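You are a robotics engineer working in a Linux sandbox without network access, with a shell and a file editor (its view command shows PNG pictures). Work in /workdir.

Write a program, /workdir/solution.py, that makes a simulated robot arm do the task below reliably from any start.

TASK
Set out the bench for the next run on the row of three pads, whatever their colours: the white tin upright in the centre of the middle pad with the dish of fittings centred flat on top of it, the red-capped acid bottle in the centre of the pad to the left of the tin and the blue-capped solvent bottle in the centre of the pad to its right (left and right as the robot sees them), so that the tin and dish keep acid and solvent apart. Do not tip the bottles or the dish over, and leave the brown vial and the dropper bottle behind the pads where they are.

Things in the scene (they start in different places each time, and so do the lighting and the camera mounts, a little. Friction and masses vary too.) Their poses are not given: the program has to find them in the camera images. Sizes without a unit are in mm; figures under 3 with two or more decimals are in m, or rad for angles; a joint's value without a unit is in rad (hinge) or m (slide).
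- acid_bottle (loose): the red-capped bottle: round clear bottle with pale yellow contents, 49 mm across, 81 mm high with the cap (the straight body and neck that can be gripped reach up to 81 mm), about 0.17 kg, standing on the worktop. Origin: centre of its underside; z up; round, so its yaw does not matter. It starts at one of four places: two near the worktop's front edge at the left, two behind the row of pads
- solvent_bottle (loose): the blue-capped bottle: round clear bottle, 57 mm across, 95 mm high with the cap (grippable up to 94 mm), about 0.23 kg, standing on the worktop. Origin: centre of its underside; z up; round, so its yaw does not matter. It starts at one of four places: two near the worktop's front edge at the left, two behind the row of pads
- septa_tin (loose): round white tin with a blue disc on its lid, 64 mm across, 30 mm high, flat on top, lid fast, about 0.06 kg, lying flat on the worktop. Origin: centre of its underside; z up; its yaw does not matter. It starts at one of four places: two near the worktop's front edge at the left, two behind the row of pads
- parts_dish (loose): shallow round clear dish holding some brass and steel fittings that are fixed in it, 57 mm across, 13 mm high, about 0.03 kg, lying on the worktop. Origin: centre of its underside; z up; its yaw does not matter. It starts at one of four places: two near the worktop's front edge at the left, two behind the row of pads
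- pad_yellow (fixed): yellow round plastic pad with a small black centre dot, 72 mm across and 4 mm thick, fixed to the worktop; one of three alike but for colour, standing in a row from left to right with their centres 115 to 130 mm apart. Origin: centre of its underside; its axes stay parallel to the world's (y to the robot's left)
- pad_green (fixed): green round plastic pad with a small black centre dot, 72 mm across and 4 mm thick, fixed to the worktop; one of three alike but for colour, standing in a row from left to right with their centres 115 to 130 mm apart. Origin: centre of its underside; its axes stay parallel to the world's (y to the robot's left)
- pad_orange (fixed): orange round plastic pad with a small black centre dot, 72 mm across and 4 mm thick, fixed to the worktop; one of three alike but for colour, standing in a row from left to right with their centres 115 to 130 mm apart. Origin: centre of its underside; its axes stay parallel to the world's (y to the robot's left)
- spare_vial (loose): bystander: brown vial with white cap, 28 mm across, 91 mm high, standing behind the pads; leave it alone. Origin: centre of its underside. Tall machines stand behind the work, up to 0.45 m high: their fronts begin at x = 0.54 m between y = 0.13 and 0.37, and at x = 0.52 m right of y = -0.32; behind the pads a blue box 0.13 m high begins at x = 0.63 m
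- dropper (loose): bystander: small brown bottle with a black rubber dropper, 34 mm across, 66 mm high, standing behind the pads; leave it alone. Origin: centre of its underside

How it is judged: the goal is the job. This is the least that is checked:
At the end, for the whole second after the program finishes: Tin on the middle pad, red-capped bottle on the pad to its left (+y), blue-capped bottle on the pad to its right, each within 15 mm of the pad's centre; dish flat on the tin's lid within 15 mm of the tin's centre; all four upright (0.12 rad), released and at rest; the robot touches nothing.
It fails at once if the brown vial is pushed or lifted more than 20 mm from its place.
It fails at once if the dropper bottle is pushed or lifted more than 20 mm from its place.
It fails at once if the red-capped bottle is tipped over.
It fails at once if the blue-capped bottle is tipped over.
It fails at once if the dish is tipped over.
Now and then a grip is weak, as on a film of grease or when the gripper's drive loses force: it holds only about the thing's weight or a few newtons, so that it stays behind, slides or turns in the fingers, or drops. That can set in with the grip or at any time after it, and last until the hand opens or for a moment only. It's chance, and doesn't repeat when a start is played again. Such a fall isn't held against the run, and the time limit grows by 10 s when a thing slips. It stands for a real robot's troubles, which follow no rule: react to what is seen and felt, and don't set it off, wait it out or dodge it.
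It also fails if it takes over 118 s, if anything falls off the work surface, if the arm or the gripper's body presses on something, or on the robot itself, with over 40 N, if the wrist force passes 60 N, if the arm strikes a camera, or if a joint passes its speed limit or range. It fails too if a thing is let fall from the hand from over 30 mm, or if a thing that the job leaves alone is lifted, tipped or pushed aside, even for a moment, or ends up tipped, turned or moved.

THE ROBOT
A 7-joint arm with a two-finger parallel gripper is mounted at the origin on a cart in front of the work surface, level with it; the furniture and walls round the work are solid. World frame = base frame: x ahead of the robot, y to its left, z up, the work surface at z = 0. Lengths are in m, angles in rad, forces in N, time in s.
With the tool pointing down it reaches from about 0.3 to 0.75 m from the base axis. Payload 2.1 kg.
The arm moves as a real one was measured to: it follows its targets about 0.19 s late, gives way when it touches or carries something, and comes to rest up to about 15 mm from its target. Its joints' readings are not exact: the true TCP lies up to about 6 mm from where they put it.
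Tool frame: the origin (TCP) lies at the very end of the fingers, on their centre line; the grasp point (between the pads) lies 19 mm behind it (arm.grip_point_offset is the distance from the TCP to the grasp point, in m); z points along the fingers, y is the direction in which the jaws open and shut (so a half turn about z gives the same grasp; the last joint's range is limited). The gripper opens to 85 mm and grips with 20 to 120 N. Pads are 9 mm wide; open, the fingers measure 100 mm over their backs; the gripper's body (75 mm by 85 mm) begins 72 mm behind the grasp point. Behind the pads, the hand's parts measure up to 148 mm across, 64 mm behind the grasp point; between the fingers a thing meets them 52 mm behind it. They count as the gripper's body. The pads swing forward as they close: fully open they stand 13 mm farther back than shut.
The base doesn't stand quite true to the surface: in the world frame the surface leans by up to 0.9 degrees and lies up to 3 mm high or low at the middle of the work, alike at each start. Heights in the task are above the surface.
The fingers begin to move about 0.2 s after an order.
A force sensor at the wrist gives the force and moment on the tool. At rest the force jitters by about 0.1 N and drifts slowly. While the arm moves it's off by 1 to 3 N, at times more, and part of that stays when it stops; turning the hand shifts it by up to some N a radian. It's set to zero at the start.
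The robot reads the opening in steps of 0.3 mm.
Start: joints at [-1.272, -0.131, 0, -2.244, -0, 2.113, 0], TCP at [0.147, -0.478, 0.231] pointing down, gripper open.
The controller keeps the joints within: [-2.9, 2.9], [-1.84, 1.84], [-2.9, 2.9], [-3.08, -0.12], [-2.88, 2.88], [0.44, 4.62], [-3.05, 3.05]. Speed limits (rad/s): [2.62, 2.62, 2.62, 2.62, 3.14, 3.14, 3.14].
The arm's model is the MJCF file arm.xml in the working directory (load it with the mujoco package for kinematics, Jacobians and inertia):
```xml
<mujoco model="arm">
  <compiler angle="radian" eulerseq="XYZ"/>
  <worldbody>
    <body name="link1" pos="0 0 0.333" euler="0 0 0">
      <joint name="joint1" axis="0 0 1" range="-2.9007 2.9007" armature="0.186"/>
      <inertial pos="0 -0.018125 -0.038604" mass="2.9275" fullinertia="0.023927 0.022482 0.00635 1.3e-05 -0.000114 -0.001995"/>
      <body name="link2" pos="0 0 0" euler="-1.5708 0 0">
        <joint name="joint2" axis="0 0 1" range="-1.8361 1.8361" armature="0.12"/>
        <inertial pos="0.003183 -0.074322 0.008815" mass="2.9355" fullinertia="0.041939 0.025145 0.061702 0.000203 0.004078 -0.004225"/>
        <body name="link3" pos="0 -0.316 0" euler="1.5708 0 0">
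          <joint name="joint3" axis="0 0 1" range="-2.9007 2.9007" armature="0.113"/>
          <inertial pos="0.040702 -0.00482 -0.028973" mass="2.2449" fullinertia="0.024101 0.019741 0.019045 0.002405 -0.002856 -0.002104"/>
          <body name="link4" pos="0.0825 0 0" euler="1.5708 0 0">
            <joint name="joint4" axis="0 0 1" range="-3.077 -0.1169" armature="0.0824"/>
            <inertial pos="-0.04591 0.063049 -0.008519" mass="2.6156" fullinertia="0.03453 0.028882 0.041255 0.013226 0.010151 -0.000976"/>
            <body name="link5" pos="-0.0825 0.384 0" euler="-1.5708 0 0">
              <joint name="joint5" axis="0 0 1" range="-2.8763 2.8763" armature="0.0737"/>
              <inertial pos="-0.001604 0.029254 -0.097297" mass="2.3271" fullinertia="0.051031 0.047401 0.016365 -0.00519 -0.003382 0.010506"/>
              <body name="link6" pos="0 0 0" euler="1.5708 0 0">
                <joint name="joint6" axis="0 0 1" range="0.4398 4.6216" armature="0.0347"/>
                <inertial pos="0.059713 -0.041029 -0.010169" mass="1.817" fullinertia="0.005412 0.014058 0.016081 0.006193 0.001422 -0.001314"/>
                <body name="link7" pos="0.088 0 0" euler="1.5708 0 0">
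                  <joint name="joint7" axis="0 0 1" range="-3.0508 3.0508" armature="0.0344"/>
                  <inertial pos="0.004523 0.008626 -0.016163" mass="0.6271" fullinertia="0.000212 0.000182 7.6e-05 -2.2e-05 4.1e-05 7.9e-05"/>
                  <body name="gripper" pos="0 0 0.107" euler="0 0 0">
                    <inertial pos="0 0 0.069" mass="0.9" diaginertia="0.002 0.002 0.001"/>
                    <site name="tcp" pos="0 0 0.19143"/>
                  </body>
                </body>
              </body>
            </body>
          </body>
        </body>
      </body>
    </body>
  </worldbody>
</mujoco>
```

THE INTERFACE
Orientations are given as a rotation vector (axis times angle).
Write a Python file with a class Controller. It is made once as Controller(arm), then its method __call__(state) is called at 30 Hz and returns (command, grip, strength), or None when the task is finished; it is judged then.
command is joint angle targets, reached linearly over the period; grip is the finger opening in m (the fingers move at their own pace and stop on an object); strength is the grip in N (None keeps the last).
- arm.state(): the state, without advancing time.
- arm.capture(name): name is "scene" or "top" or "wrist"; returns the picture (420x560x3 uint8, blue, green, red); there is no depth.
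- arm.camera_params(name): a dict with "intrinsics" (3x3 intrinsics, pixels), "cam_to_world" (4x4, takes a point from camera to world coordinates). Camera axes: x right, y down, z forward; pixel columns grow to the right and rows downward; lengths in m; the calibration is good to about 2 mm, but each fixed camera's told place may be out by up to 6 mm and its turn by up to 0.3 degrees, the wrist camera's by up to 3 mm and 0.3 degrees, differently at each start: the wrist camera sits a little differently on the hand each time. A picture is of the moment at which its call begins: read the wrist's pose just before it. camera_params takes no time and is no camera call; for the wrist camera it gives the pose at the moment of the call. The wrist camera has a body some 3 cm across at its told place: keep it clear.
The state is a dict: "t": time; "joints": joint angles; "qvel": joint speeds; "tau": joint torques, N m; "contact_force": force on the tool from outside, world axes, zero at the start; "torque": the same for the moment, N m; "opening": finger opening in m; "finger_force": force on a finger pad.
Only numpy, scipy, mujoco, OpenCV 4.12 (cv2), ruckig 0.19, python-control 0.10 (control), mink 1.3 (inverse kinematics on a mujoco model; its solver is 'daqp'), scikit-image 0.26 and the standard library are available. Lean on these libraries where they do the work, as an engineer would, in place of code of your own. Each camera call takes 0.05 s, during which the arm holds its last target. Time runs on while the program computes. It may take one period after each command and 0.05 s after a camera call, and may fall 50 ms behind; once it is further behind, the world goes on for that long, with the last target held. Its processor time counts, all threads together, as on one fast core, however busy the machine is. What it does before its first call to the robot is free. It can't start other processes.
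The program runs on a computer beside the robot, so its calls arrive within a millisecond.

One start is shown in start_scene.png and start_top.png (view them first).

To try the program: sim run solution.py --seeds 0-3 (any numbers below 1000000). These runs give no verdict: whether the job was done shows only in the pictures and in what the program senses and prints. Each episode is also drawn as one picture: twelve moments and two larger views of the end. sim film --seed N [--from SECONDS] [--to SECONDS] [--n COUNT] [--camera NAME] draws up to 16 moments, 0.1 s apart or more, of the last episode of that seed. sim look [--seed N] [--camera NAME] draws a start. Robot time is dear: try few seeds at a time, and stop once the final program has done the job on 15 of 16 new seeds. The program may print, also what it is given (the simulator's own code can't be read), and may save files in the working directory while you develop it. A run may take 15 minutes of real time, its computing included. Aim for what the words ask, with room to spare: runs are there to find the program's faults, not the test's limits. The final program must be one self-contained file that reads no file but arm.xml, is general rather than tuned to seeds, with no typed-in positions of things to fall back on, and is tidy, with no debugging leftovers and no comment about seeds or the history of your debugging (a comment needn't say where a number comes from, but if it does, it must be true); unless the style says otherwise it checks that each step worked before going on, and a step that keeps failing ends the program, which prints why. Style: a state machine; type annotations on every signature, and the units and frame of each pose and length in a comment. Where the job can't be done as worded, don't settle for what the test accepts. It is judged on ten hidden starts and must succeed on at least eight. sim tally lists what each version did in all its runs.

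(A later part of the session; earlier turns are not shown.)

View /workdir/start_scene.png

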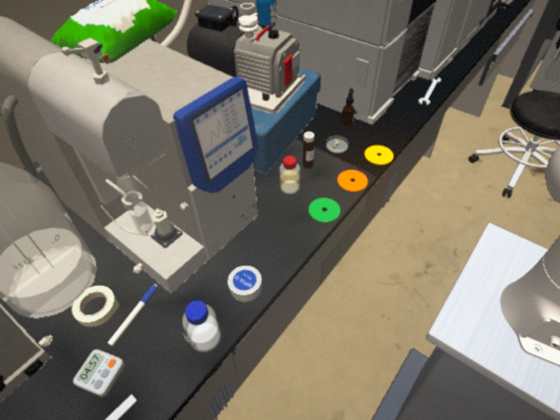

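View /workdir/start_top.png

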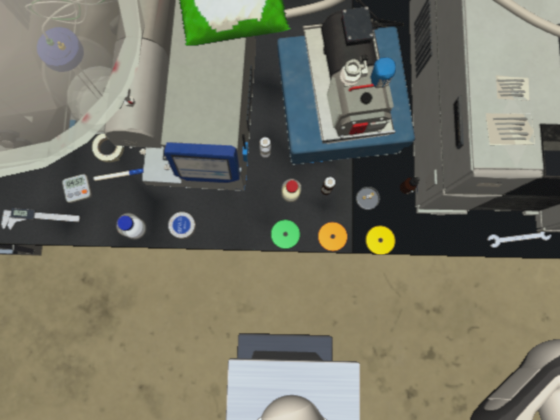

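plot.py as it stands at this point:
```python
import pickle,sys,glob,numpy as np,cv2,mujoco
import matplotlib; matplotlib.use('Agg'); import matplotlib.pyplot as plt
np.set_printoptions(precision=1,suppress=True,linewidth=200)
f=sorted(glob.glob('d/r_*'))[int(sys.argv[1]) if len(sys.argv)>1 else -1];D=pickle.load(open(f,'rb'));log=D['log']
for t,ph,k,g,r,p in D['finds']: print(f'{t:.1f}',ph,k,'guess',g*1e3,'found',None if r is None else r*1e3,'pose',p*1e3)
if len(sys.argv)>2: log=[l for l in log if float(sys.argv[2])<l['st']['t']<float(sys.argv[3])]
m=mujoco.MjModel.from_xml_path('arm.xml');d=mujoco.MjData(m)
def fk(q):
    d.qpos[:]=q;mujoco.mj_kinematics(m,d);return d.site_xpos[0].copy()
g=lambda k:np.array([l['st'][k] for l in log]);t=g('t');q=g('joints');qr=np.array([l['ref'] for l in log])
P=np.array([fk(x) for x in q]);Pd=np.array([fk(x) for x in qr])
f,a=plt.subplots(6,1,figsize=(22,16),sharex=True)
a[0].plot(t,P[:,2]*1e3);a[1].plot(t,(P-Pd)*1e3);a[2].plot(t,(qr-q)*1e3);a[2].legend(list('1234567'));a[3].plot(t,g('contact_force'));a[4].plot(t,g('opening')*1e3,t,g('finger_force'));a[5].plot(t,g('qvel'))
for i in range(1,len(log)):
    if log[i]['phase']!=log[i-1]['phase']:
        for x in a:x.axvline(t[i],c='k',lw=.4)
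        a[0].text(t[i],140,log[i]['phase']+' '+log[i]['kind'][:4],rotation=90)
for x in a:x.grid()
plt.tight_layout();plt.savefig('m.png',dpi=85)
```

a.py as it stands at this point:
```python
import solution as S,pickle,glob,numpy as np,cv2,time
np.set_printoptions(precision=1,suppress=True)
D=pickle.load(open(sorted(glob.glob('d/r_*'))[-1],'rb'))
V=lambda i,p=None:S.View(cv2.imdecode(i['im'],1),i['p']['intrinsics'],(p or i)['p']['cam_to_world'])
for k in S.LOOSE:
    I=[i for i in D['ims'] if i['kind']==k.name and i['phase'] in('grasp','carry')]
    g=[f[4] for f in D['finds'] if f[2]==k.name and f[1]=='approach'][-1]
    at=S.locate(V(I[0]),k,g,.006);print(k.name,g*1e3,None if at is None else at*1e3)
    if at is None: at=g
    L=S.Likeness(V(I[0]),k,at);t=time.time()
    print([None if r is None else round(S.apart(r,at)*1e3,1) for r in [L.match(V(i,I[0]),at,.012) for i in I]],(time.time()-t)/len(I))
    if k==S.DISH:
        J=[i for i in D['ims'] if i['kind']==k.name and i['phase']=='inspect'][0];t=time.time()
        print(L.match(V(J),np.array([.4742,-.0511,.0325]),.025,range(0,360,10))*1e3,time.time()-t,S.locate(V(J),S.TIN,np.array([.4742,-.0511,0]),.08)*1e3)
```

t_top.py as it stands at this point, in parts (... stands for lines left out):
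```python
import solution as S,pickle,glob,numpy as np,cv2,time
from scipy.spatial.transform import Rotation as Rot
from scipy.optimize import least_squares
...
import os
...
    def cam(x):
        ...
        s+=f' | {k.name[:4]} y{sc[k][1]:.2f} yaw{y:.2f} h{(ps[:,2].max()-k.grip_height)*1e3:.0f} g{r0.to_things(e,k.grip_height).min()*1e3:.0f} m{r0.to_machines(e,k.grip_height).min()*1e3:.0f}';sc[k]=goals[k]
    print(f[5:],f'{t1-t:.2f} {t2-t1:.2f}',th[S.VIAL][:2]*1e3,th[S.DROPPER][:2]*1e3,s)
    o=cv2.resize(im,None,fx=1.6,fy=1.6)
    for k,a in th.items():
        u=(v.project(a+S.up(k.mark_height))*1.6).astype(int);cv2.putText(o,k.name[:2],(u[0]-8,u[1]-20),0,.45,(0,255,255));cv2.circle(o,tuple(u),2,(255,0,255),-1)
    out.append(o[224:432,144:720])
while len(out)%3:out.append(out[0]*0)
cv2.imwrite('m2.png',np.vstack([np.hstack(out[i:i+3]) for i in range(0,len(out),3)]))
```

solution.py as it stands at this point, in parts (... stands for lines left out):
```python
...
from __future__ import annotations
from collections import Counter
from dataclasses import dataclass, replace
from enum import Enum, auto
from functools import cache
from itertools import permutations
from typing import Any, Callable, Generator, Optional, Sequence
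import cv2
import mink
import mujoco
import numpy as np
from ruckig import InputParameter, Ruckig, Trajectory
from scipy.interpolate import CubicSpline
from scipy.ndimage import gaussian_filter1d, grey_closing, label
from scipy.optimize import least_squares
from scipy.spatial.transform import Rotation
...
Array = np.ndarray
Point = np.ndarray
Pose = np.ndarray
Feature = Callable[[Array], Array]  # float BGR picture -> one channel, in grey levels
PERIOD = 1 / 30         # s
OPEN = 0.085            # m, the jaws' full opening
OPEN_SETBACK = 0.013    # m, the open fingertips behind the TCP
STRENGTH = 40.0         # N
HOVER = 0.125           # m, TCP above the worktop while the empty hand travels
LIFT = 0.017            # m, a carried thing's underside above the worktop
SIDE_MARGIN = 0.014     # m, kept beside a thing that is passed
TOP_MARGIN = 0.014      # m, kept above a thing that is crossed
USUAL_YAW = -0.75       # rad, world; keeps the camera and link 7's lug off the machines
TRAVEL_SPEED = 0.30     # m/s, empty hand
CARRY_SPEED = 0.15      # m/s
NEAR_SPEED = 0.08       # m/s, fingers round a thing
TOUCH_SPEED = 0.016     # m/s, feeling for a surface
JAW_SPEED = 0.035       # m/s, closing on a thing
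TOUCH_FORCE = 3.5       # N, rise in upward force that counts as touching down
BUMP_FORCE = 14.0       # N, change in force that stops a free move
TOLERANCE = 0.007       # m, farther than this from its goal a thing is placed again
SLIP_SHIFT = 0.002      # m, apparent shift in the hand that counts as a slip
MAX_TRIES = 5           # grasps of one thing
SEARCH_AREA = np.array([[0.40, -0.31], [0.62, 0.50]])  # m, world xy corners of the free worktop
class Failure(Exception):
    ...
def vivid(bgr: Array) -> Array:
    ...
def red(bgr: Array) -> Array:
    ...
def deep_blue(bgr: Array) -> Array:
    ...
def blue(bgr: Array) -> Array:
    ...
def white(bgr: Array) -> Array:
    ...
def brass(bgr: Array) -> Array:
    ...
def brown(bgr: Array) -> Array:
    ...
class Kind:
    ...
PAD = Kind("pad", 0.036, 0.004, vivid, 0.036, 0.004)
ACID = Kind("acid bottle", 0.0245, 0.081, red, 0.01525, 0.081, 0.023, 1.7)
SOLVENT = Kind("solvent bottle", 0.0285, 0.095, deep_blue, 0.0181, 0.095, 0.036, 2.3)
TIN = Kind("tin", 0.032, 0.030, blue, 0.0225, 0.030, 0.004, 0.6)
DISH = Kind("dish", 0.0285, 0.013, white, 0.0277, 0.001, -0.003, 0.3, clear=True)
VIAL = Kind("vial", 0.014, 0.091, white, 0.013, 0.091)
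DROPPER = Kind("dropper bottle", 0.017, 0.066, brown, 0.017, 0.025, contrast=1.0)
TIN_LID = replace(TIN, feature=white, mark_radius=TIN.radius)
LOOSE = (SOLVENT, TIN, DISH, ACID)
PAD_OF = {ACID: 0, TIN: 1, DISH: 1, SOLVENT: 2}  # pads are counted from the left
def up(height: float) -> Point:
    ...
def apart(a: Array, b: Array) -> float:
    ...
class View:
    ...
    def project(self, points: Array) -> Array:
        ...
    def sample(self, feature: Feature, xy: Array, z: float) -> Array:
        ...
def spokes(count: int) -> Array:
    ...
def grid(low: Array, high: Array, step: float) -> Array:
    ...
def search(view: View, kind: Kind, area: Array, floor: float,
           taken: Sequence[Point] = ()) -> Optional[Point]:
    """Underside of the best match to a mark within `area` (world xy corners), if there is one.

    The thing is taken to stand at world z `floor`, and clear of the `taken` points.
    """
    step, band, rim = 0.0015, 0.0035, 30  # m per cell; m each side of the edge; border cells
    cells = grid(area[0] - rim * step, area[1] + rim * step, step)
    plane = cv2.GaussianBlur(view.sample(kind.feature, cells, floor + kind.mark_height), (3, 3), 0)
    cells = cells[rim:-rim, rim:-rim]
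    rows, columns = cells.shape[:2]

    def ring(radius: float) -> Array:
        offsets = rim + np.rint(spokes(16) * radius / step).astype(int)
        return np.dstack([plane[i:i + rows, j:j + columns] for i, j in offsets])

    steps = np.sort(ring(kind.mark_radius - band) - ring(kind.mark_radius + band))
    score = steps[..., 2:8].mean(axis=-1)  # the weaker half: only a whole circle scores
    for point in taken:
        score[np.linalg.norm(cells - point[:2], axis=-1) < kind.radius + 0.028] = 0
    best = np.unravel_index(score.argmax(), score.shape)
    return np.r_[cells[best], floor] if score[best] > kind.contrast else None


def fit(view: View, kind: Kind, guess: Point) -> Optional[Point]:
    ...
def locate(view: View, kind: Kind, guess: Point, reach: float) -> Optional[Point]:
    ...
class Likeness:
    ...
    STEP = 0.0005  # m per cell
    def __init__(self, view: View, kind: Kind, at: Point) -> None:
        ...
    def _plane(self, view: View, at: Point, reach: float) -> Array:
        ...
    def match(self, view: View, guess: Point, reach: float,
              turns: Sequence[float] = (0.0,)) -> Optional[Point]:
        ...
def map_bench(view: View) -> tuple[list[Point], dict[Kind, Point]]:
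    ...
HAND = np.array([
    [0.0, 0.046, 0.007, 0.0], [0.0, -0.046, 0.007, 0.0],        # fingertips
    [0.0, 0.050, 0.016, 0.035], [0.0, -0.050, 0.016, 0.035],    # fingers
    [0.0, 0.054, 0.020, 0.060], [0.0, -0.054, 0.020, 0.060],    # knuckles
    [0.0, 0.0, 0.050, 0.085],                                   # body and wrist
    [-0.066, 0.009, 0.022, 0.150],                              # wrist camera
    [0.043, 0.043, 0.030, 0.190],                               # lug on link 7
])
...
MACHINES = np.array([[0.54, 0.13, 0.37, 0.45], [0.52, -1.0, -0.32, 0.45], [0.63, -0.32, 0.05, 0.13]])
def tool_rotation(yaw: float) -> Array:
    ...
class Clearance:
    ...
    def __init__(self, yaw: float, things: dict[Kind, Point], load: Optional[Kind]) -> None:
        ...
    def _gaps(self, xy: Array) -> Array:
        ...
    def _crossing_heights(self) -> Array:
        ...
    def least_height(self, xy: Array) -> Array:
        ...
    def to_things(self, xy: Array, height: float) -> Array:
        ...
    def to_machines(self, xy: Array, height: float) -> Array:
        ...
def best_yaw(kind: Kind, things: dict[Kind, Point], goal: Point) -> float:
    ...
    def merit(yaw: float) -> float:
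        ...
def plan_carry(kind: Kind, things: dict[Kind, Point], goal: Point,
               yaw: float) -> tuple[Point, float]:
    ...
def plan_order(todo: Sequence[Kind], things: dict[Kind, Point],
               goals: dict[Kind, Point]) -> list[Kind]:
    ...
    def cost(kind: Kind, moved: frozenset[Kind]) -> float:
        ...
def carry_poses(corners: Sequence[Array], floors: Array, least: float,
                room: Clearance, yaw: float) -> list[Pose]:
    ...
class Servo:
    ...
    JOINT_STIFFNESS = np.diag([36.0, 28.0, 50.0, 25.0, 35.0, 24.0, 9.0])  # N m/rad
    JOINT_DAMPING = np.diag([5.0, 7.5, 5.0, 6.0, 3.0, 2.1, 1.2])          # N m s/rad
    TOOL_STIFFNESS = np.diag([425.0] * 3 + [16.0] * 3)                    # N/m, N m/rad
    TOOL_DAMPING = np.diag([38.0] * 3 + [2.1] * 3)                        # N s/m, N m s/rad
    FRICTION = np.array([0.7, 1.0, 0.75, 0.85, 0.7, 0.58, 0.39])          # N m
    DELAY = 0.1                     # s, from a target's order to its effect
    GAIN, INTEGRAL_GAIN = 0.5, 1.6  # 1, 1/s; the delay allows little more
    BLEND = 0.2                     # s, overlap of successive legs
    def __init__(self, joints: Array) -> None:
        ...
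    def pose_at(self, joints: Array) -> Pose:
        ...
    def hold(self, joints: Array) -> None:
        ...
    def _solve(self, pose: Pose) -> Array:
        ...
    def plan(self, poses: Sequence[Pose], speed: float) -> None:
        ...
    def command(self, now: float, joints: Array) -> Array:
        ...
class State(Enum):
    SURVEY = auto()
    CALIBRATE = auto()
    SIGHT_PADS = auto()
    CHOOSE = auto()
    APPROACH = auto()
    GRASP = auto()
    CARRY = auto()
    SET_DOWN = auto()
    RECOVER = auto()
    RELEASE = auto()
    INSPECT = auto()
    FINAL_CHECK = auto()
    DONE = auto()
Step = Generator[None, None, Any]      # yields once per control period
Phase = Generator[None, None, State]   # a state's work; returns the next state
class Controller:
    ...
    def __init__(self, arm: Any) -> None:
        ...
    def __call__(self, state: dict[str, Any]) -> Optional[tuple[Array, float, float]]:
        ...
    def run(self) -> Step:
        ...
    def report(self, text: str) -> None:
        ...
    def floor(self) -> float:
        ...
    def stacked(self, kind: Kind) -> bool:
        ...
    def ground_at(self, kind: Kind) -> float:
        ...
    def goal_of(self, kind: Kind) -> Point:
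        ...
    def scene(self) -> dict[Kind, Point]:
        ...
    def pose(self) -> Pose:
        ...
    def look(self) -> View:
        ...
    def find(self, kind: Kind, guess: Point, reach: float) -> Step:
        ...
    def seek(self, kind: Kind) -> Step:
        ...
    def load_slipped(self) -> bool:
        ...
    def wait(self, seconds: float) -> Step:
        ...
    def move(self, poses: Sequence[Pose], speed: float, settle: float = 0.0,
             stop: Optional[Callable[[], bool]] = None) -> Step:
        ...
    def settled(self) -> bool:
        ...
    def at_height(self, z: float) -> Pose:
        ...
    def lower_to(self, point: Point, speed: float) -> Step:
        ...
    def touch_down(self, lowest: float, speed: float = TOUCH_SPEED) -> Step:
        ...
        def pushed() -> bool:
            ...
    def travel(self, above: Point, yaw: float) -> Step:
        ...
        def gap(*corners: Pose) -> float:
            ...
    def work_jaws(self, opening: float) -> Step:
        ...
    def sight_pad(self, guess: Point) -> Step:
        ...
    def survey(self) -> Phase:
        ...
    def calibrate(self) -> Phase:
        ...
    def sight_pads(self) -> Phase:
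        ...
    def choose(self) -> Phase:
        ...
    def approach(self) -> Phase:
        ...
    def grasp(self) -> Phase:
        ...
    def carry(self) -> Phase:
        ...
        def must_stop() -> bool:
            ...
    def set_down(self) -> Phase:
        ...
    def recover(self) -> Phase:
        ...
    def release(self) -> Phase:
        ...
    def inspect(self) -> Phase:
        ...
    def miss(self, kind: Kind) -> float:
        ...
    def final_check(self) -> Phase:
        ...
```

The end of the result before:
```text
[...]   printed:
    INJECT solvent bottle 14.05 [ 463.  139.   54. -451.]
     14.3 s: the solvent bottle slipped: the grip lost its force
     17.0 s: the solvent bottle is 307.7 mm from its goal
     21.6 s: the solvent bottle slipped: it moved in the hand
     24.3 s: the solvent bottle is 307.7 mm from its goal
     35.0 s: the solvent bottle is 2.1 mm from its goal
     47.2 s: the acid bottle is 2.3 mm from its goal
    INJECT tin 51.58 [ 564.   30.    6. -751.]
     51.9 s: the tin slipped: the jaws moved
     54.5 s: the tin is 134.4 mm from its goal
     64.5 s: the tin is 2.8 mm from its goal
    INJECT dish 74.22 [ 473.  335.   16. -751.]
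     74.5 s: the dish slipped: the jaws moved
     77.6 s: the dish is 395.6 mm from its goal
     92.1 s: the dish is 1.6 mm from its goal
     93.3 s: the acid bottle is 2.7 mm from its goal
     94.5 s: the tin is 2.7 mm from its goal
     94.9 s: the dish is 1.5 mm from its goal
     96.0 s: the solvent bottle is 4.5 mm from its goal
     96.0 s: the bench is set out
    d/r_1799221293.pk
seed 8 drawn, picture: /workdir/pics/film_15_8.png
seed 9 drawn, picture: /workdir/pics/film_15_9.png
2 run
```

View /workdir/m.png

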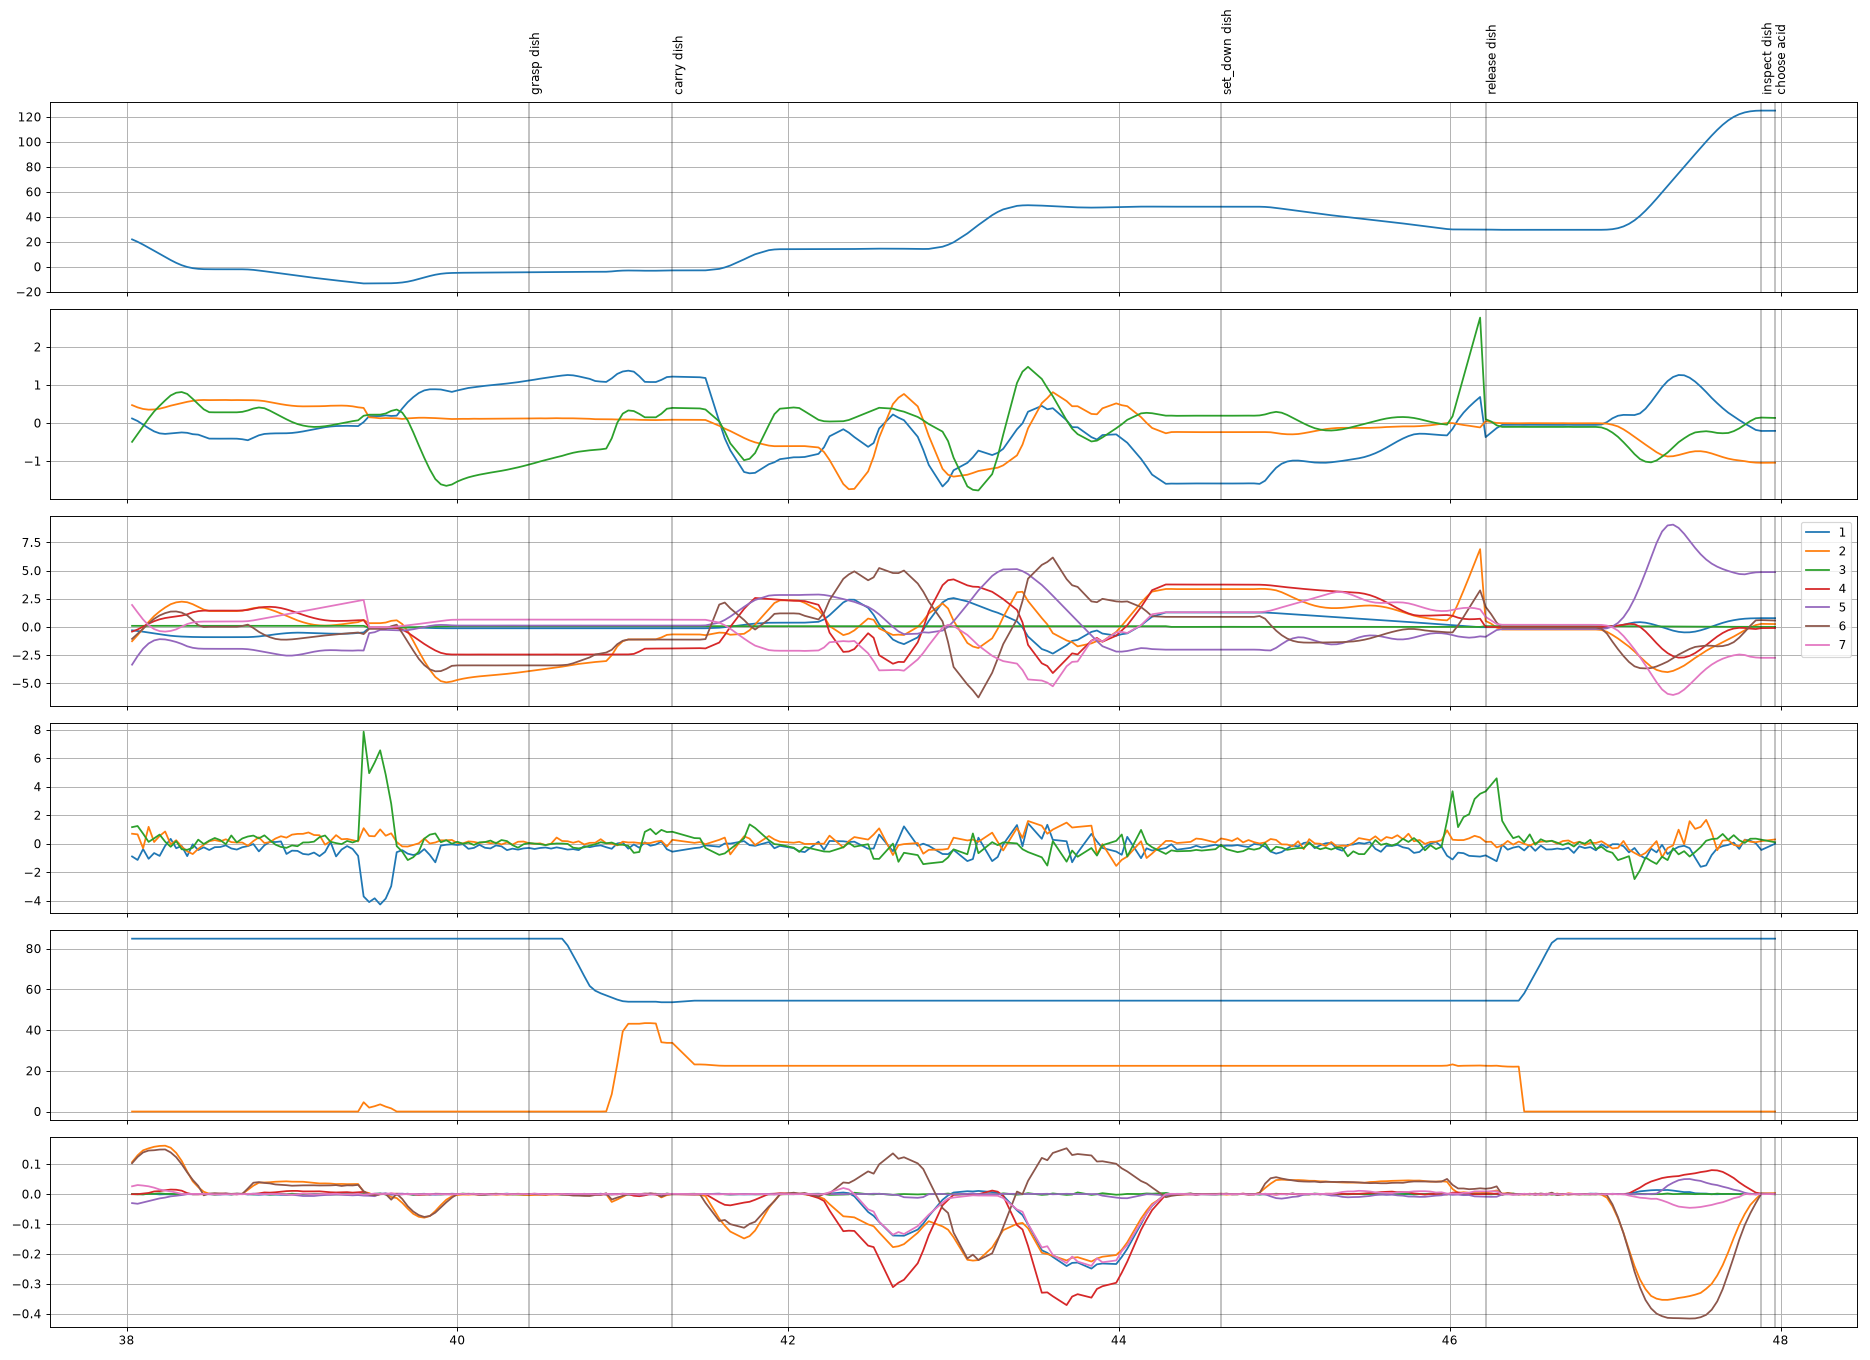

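```bash
cd /workdir; python plot.py -1 12 30 | sed -n 6,14p; cat > a.py <<'E'
import pickle,glob,numpy as np,cv2
D=pickle.load(open(sorted(glob.glob('d/r_*'))[-1],'rb'))
I=[i for i in D['ims'] if 16<i['st']['t']<24.5]
print([(round(i['st']['t'],1),i['phase']) for i in I])
I=[cv2.imdecode(i['im'],1)[100:,140:460] for i in I][:12];I+=[I[0]*0]*(12-len(I))
cv2.imwrite('m2.png',np.vstack([np.hstack(I[j:j+4]) for j in (0,4,8)]))
E
python a.py
```

View /workdir/m.png

View /workdir/m2.png

```text
8.8 approach solvent bottle guess [474.3 281.6  -1.9] found [476.6 280.2   0.4] pose [ 473.7  281.7  122.8 -448.5]
9.6 approach solvent bottle guess [476.6 280.2   0.4] found [476.  280.1   1.1] pose [ 476.4  280.4  107.9 -450.7]
17.0 inspect solvent bottle guess [465.4 102.9  -3.1] found [456.  110.7  -2.3] pose [ 465.4  102.9  121.5 -447.9]
18.1 approach solvent bottle guess [456.  110.7  -2.3] found [455.8 112.1  -1. ] pose [455.7 110.3 122.    0.5]
18.9 approach solvent bottle guess [455.8 112.1  -1. ] found [455.5 112.1  -0.1] pose [455.6 112.4 105.8   1.6]
24.3 inspect solvent bottle guess [455.2 108.9  -3.1] found [453.4 110.5  -1.2] pose [455.2 109.  122.2  -4. ]
25.0 approach solvent bottle guess [453.4 110.5  -1.2] found [453.5 110.5  -1.1] pose [453.6 109.3 122.   -0.7]
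25.7 approach solvent bottle guess [453.5 110.5  -1.1] found [453.1 110.6  -0.1] pose [453.4 109.9 105.8   0.5]
35.0 inspect solvent bottle guess [ 478.6 -199.1   -3.1] found [ 478.2 -197.2    0.9] pose [ 478.6 -199.1  122.3    1.1]
[(16.9, 'inspect'), (18.1, 'approach'), (18.8, 'approach'), (21.1, 'grasp'), (21.1, 'carry'), (21.3, 'carry'), (21.4, 'carry'), (21.6, 'carry'), (24.2, 'inspect')]
```

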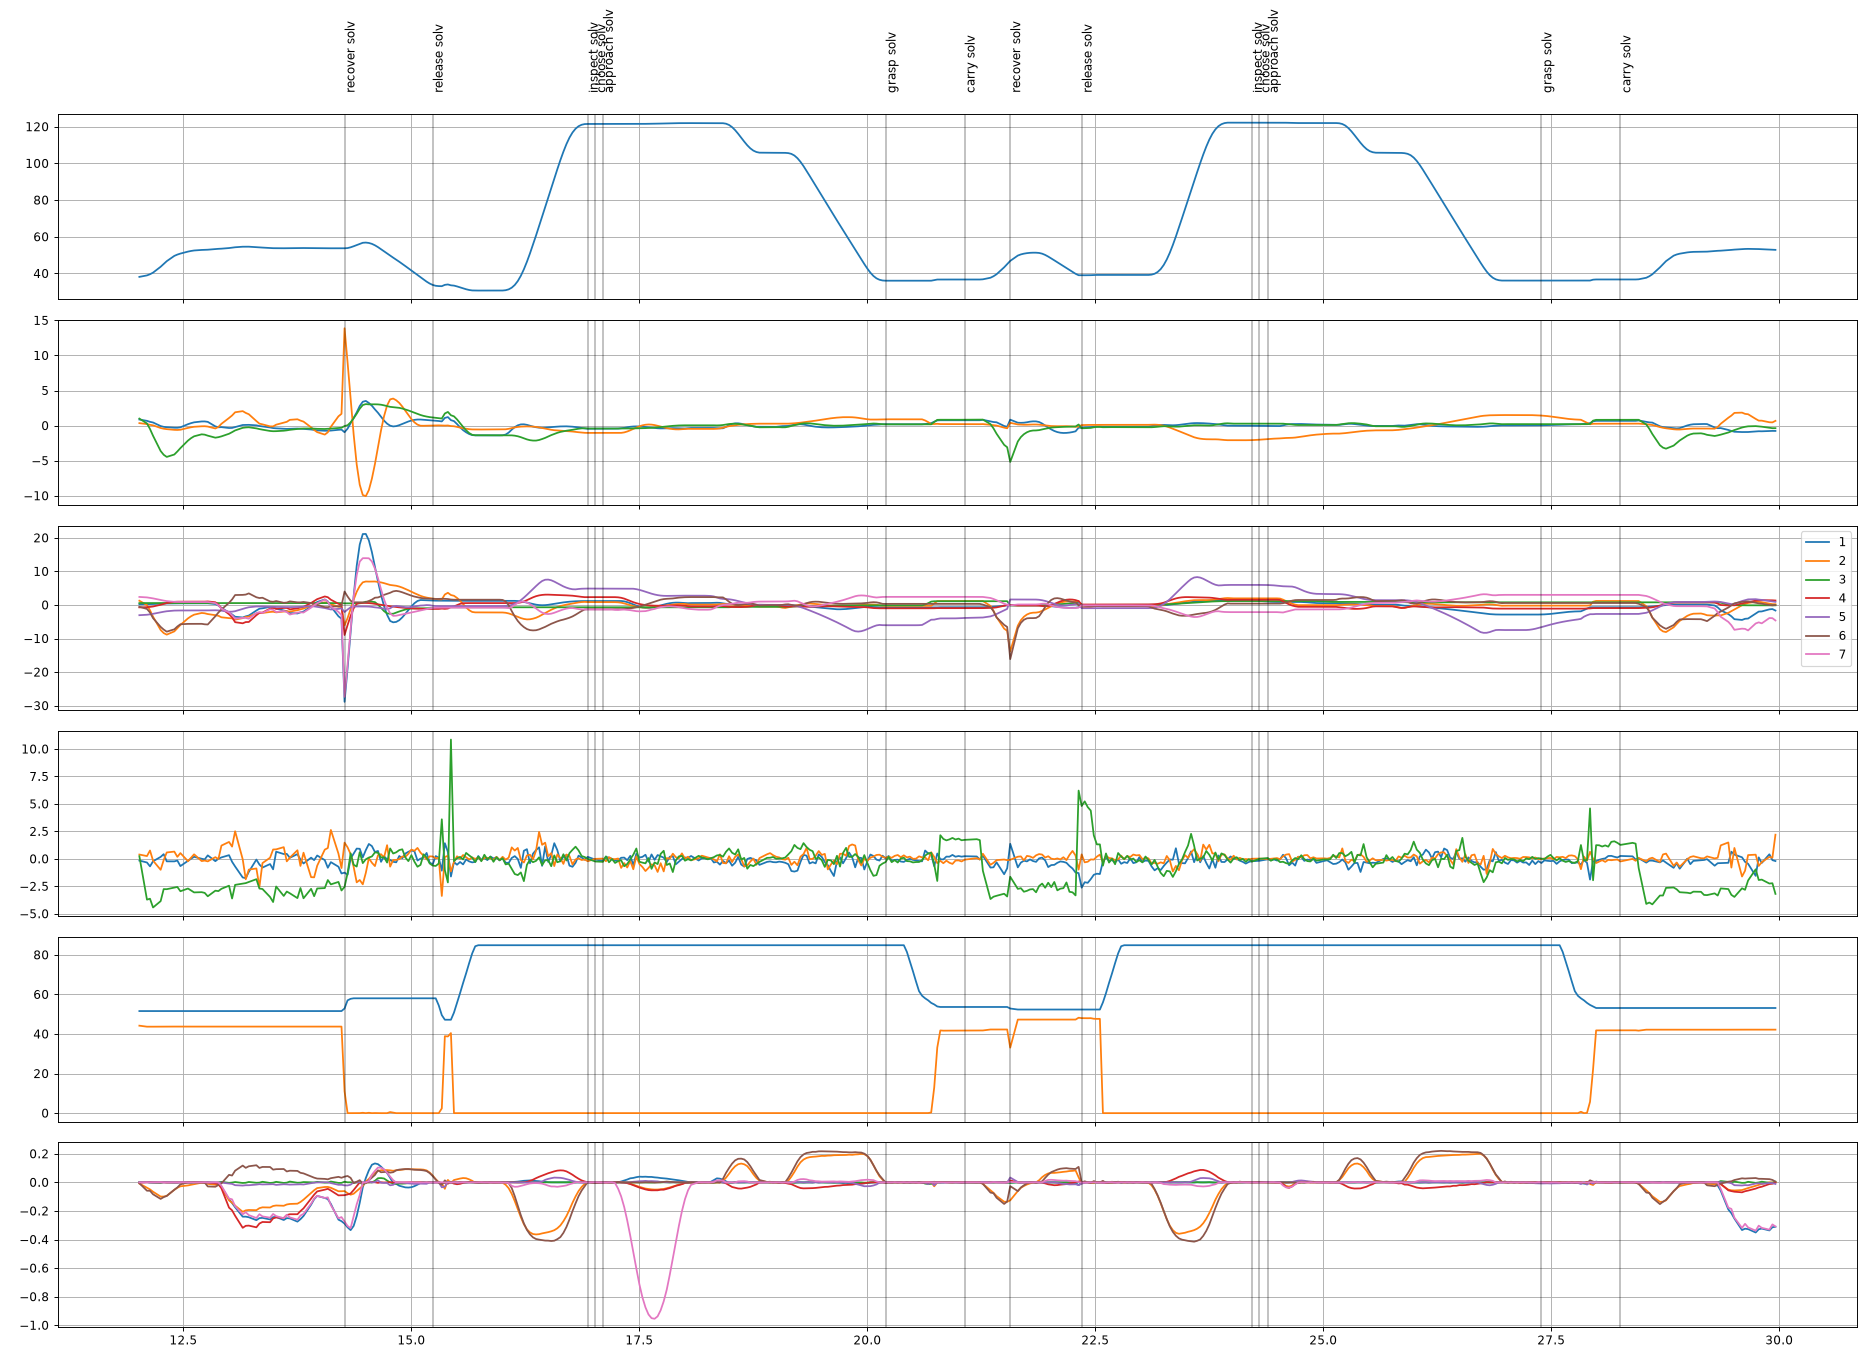

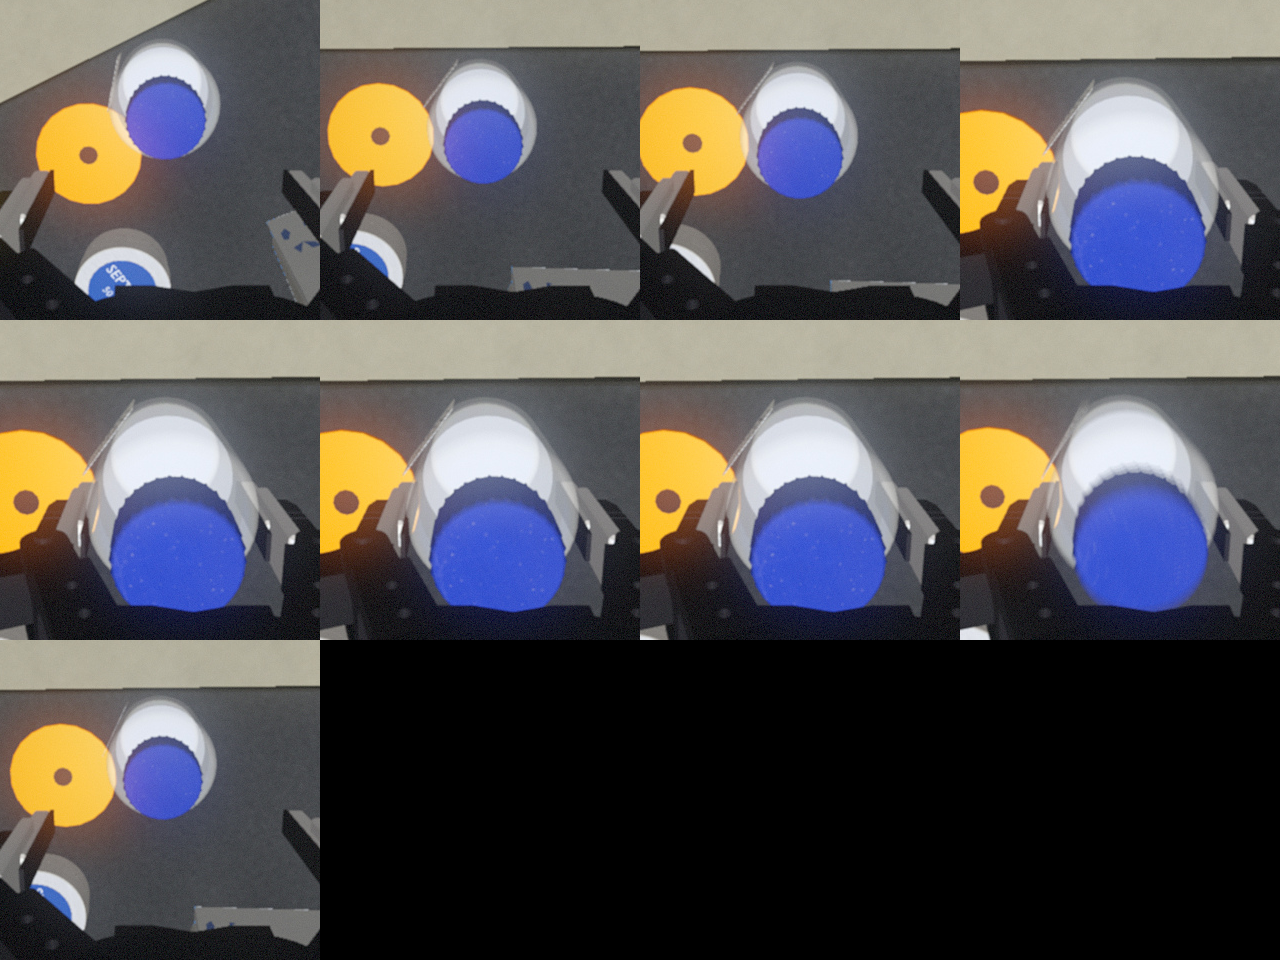

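```bash
cd /workdir; for s in $(seq 30 69); do sim look --seed $s --camera top >/dev/null; done
cat > a.py <<'E'
import pickle,glob,numpy as np,cv2,re
np.set_printoptions(precision=3,suppress=True,linewidth=200)
d=pickle.load(open(sorted(glob.glob('d/p0*'))[1],'rb'))
cv2.imwrite('m.png',np.hstack([cv2.resize(d['scene'][1][60:210,140:290],None,fx=5,fy=5),cv2.resize(d['top'][1][90:240,130:280],None,fx=5,fy=5)]))
for f in sorted(glob.glob('d/r_*'))[1:]:
    D=pickle.load(open(f,'rb'));seen={}
    for t,ph,k,g,r,p in D['finds']:
        if ph=='approach' and r is not None: seen.setdefault(k,r[:2])
    print(np.array(sorted(seen.values(),key=lambda a:-a[1])).ravel())
E
python a.py
python - <<'E'
import sys,types
src=open('solution.py').read().replace("    return np.r_[cells[best], floor] if","    SC.setdefault(kind.name,[]).append((score[best],np.where(np.linalg.norm(cells-cells[best],axis=-1)>.04,score,0).max()))\n    return np.r_[cells[best], floor] if")
m=types.ModuleType('solution');m.SC={};sys.modules['solution']=m;exec(src,m.__dict__)
import io,contextlib
b=io.StringIO()
with contextlib.redirect_stdout(b): exec(open('t_top.py').read().replace("cv2.imwrite('m2.png',np.vstack([np.hstack(out[i:i+3]) for i in range(0,len(out),3)]))","out=out[30:72];cv2.imwrite('m2.png',np.vstack([np.hstack(out[i:i+3]) for i in range(0,len(out)-2,3)]))"))
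L=b.getvalue().splitlines();print(len(L),[l for l in L if '|' not in l])
import numpy as np
for k,v in m.SC.items():
    v=np.array(v);print(k,'min',np.sort(v[:,0])[:4].round(1),'worst rival ratio',np.sort(v[:,1]/v[:,0])[-4:].round(2))
E
```

View /workdir/m.png

View /workdir/m2.png

```text
[ 0.476  0.394  0.475  0.288  0.571  0.017  0.56  -0.18 ]
[ 0.482  0.415  0.475  0.285  0.57   0.017  0.573 -0.191]
[ 0.483  0.4    0.482  0.291  0.562  0.026  0.569 -0.189]
[ 0.468  0.403  0.474  0.29   0.576  0.022  0.572 -0.187]
[ 0.482  0.408  0.467  0.296  0.574  0.022  0.561 -0.181]
[ 0.481  0.403  0.473  0.281  0.57   0.025  0.564 -0.189]
[ 0.485  0.413  0.477  0.28   0.565  0.029  0.575 -0.172]
[ 0.481  0.403  0.473  0.281  0.57   0.025  0.564 -0.189]
[ 0.485  0.413  0.477  0.28   0.565  0.029  0.575 -0.172]
70 []
Traceback (most recent call last):
  File "<stdin>", line 9, in <module>
AttributeError: 'numpy.ndarray' object has no attribute 'SC'
```

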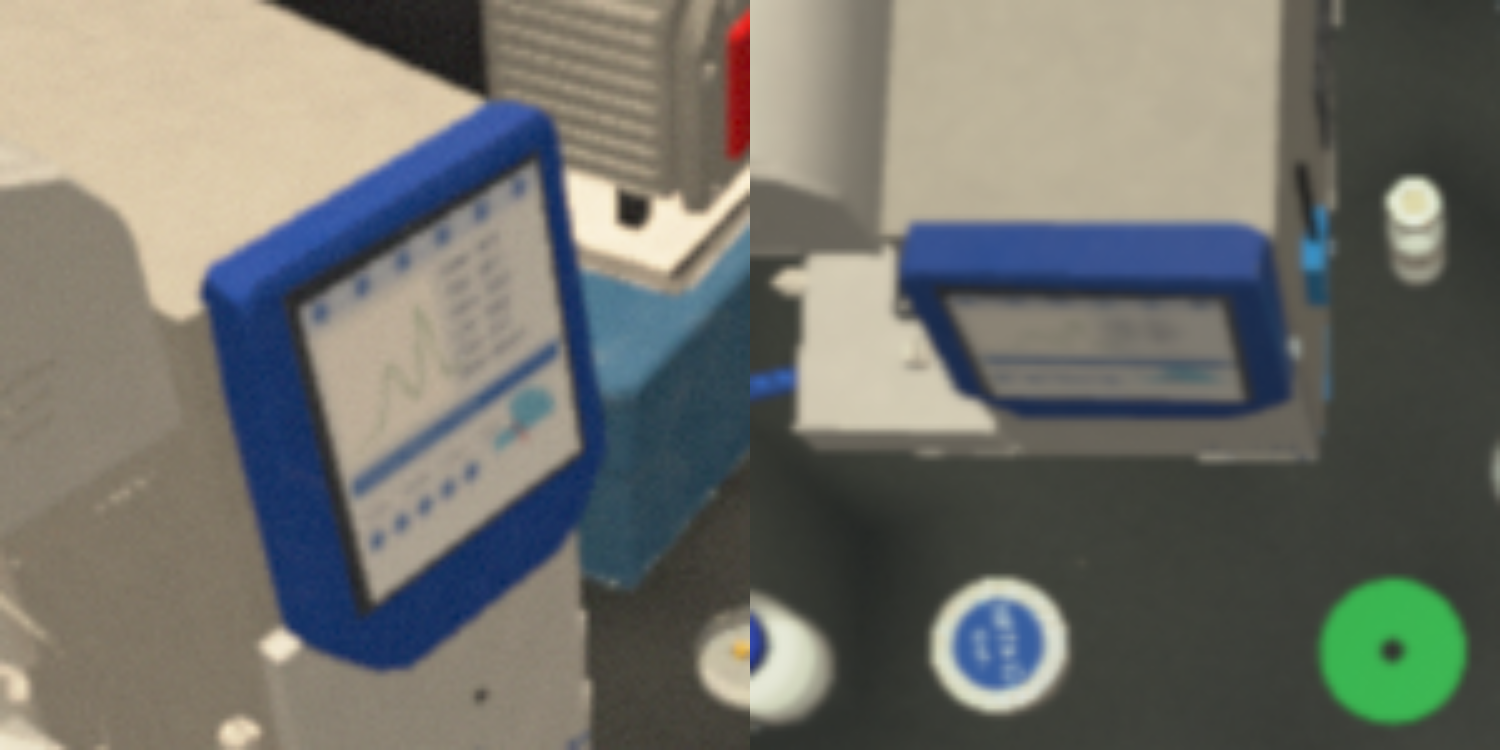

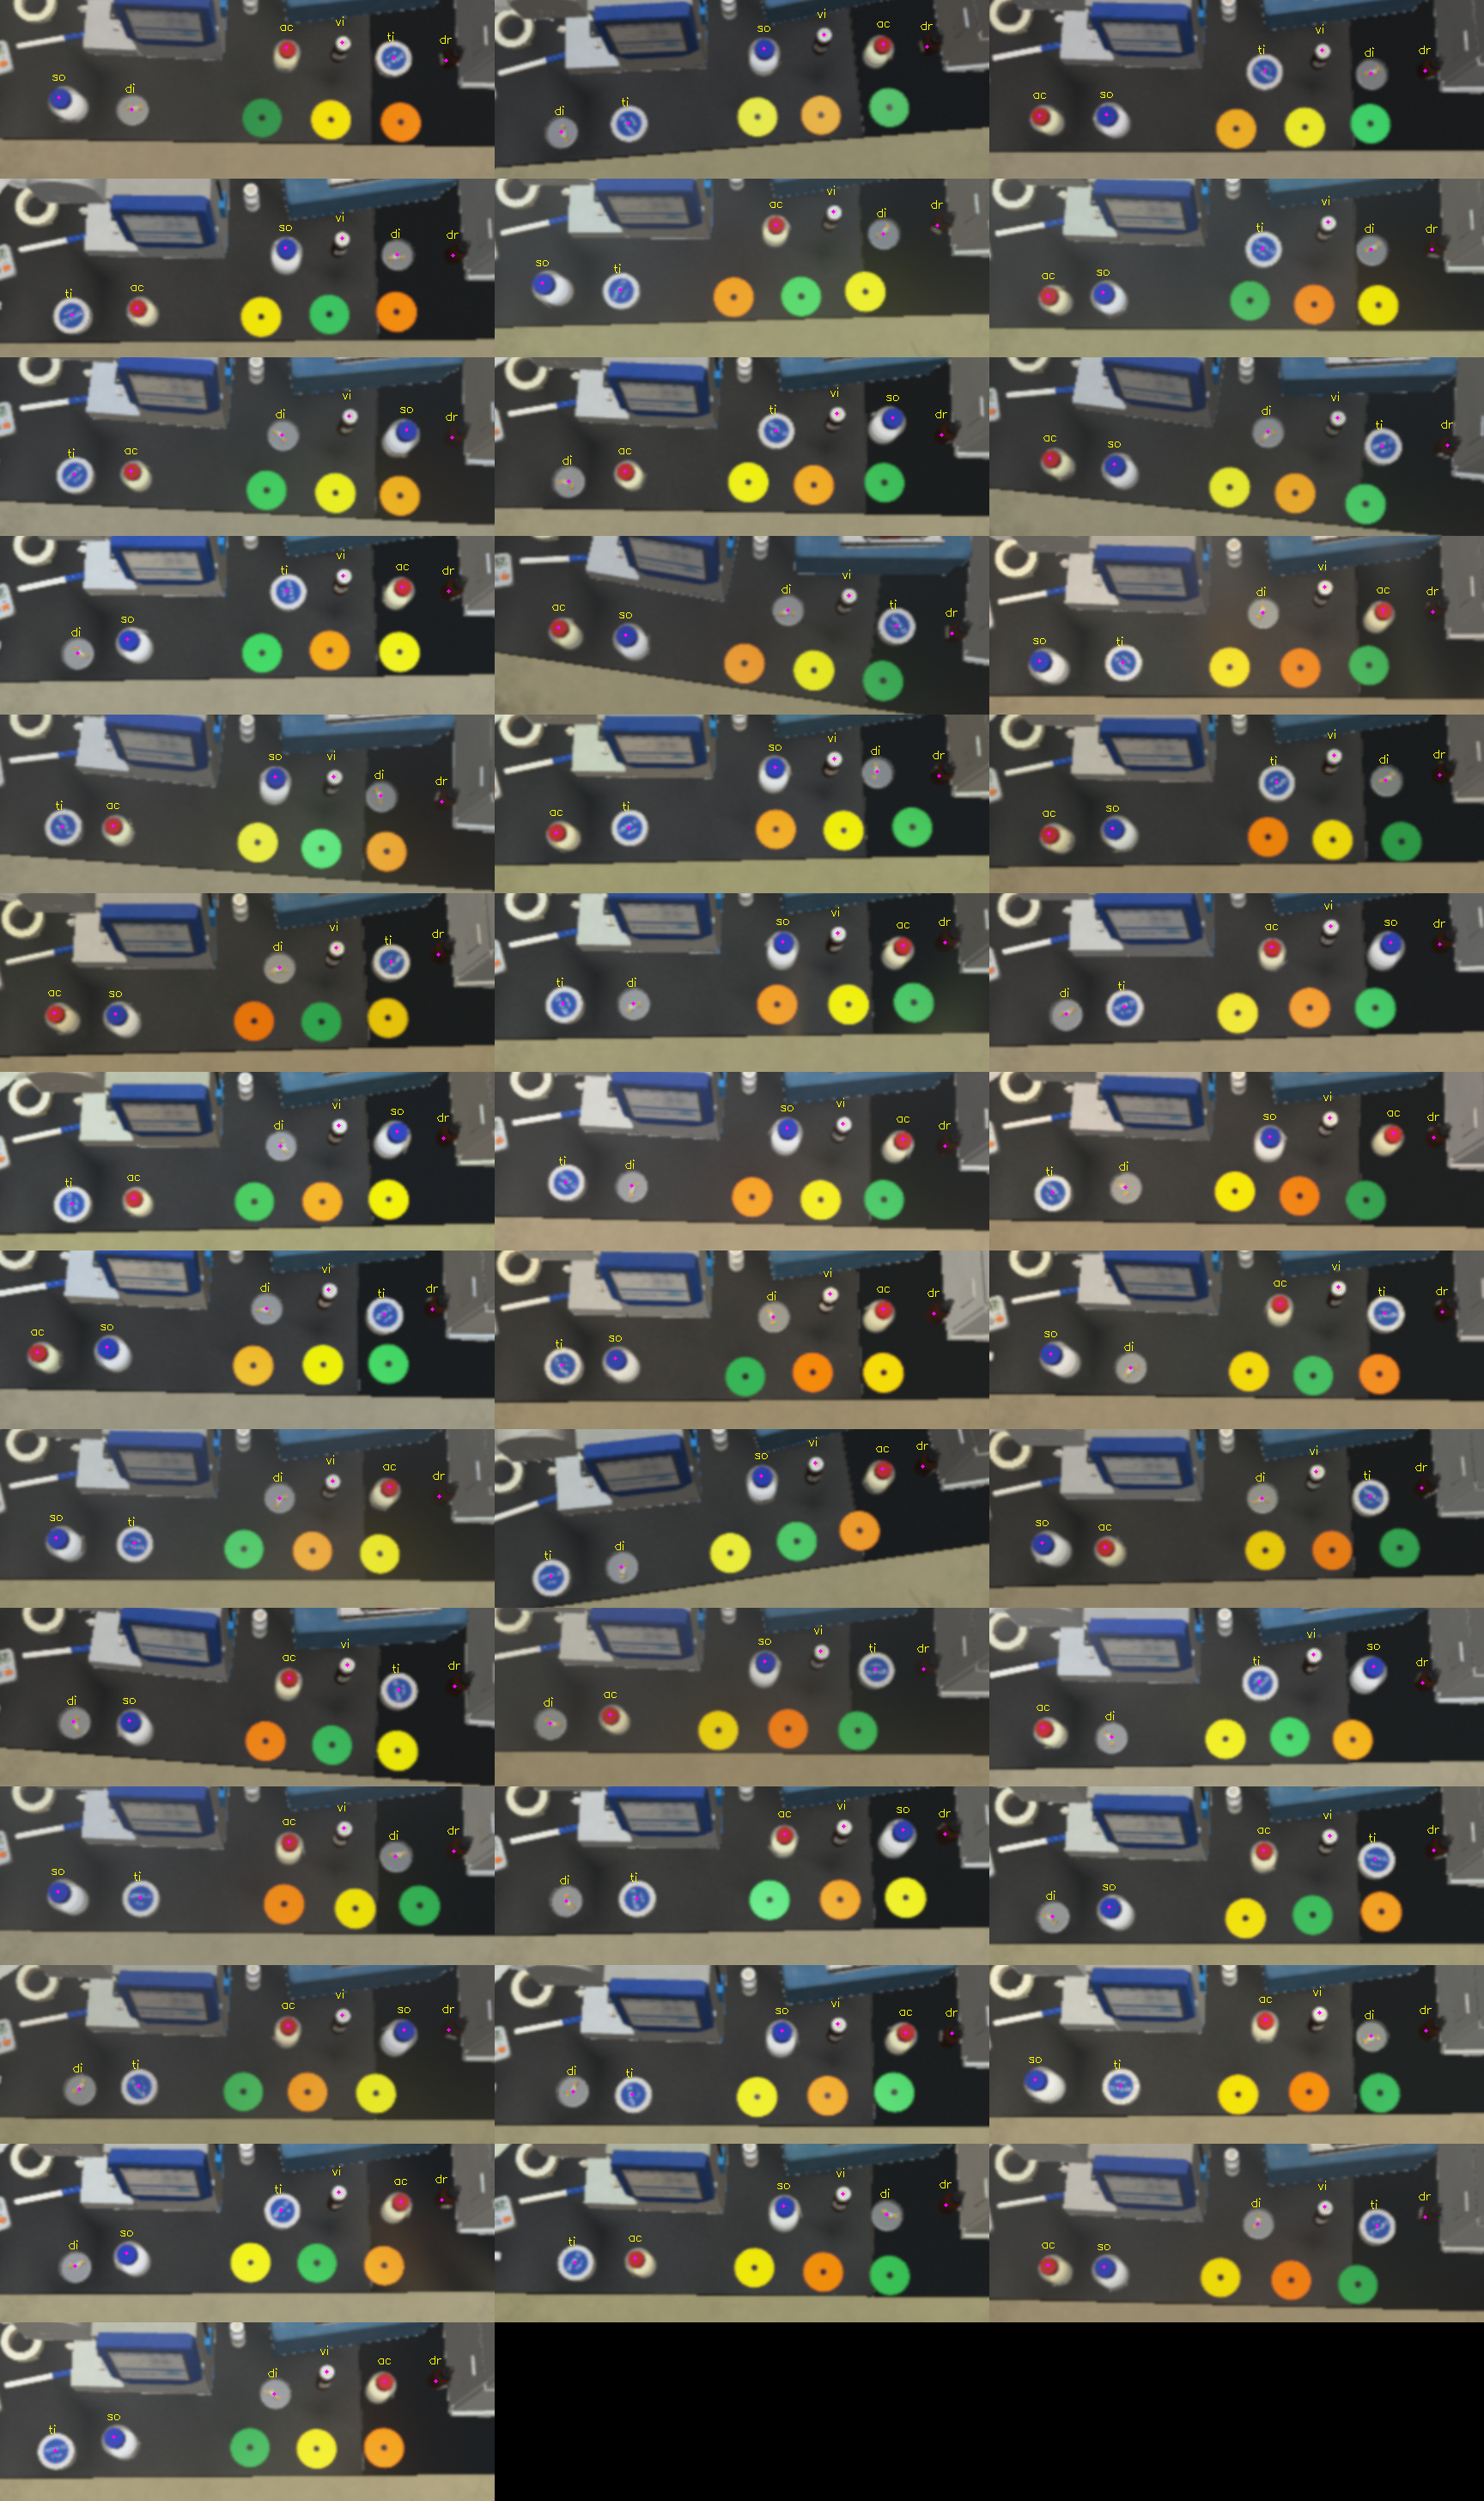

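```bash
cd /workdir; python - <<'E'
import pickle,glob,numpy as np,cv2
d=pickle.load(open(sorted(glob.glob('d/p0*'))[1],'rb'))
P=lambda n:d[n][0]['intrinsics']@np.linalg.inv(d[n][0]['cam_to_world'])[:3]
for a,b in (((540,152),(1228,298)),((582,450),(1250,402)),((290,298),(940,292)),((362,612),(995,398))):
    X=cv2.triangulatePoints(P('scene'),P('top'),np.array([a[0]/5+140,a[1]/5+60.]),np.array([(b[0]-750)/5+130,b[1]/5+90.]));print((X[:3]/X[3]).ravel().round(3))
E
python - <<'E'
import sys,types
src=open('solution.py').read().replace("    return np.r_[cells[best], floor] if","    SC.setdefault(kind.name,[]).append((score[best],np.where(np.linalg.norm(cells-cells[best],axis=-1)>.04,score,0).max()))\n    return np.r_[cells[best], floor] if")
M=types.ModuleType('solution');M.SC={};sys.modules['solution']=M;exec(src,M.__dict__)
import io,contextlib
b=io.StringIO()
with contextlib.redirect_stdout(b): exec(open('t_top.py').read(),{})
import numpy as np
np.set_printoptions(precision=2)
for k,v in M.SC.items():
    v=np.array(v);print(k,'min',np.sort(v[:,0])[:4].round(1),'worst rival ratio',np.sort(v[:,1]/v[:,0])[-4:].round(2))
E
```

```text
[0.551 0.155 0.346]
[0.539 0.157 0.23 ]
[0.555 0.262 0.35 ]
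[0.543 0.263 0.23 ]
pad min [52.2 58.3 59.8 59.9] worst rival ratio [1. 1. 1. 1.]
tin min [ 99.8 100.5 101.7 102.3] worst rival ratio [0.48 0.49 0.49 0.52]
solvent bottle min [53.8 65.3 66.4 67.6] worst rival ratio [0.07 0.11 0.12 0.23]
acid bottle min [85.4 86.  86.1 87.8] worst rival ratio [0.06 0.06 0.07 0.08]
dish min [52.9 56.1 56.3 56.5] worst rival ratio [0.31 0.32 0.33 0.43]
vial min [113.6 118.5 118.6 118.8] worst rival ratio [0.32 0.33 0.36 0.37]
dropper bottle min [5.  5.3 5.6 5.6] worst rival ratio [0.55 0.57 0.59 0.72]
```

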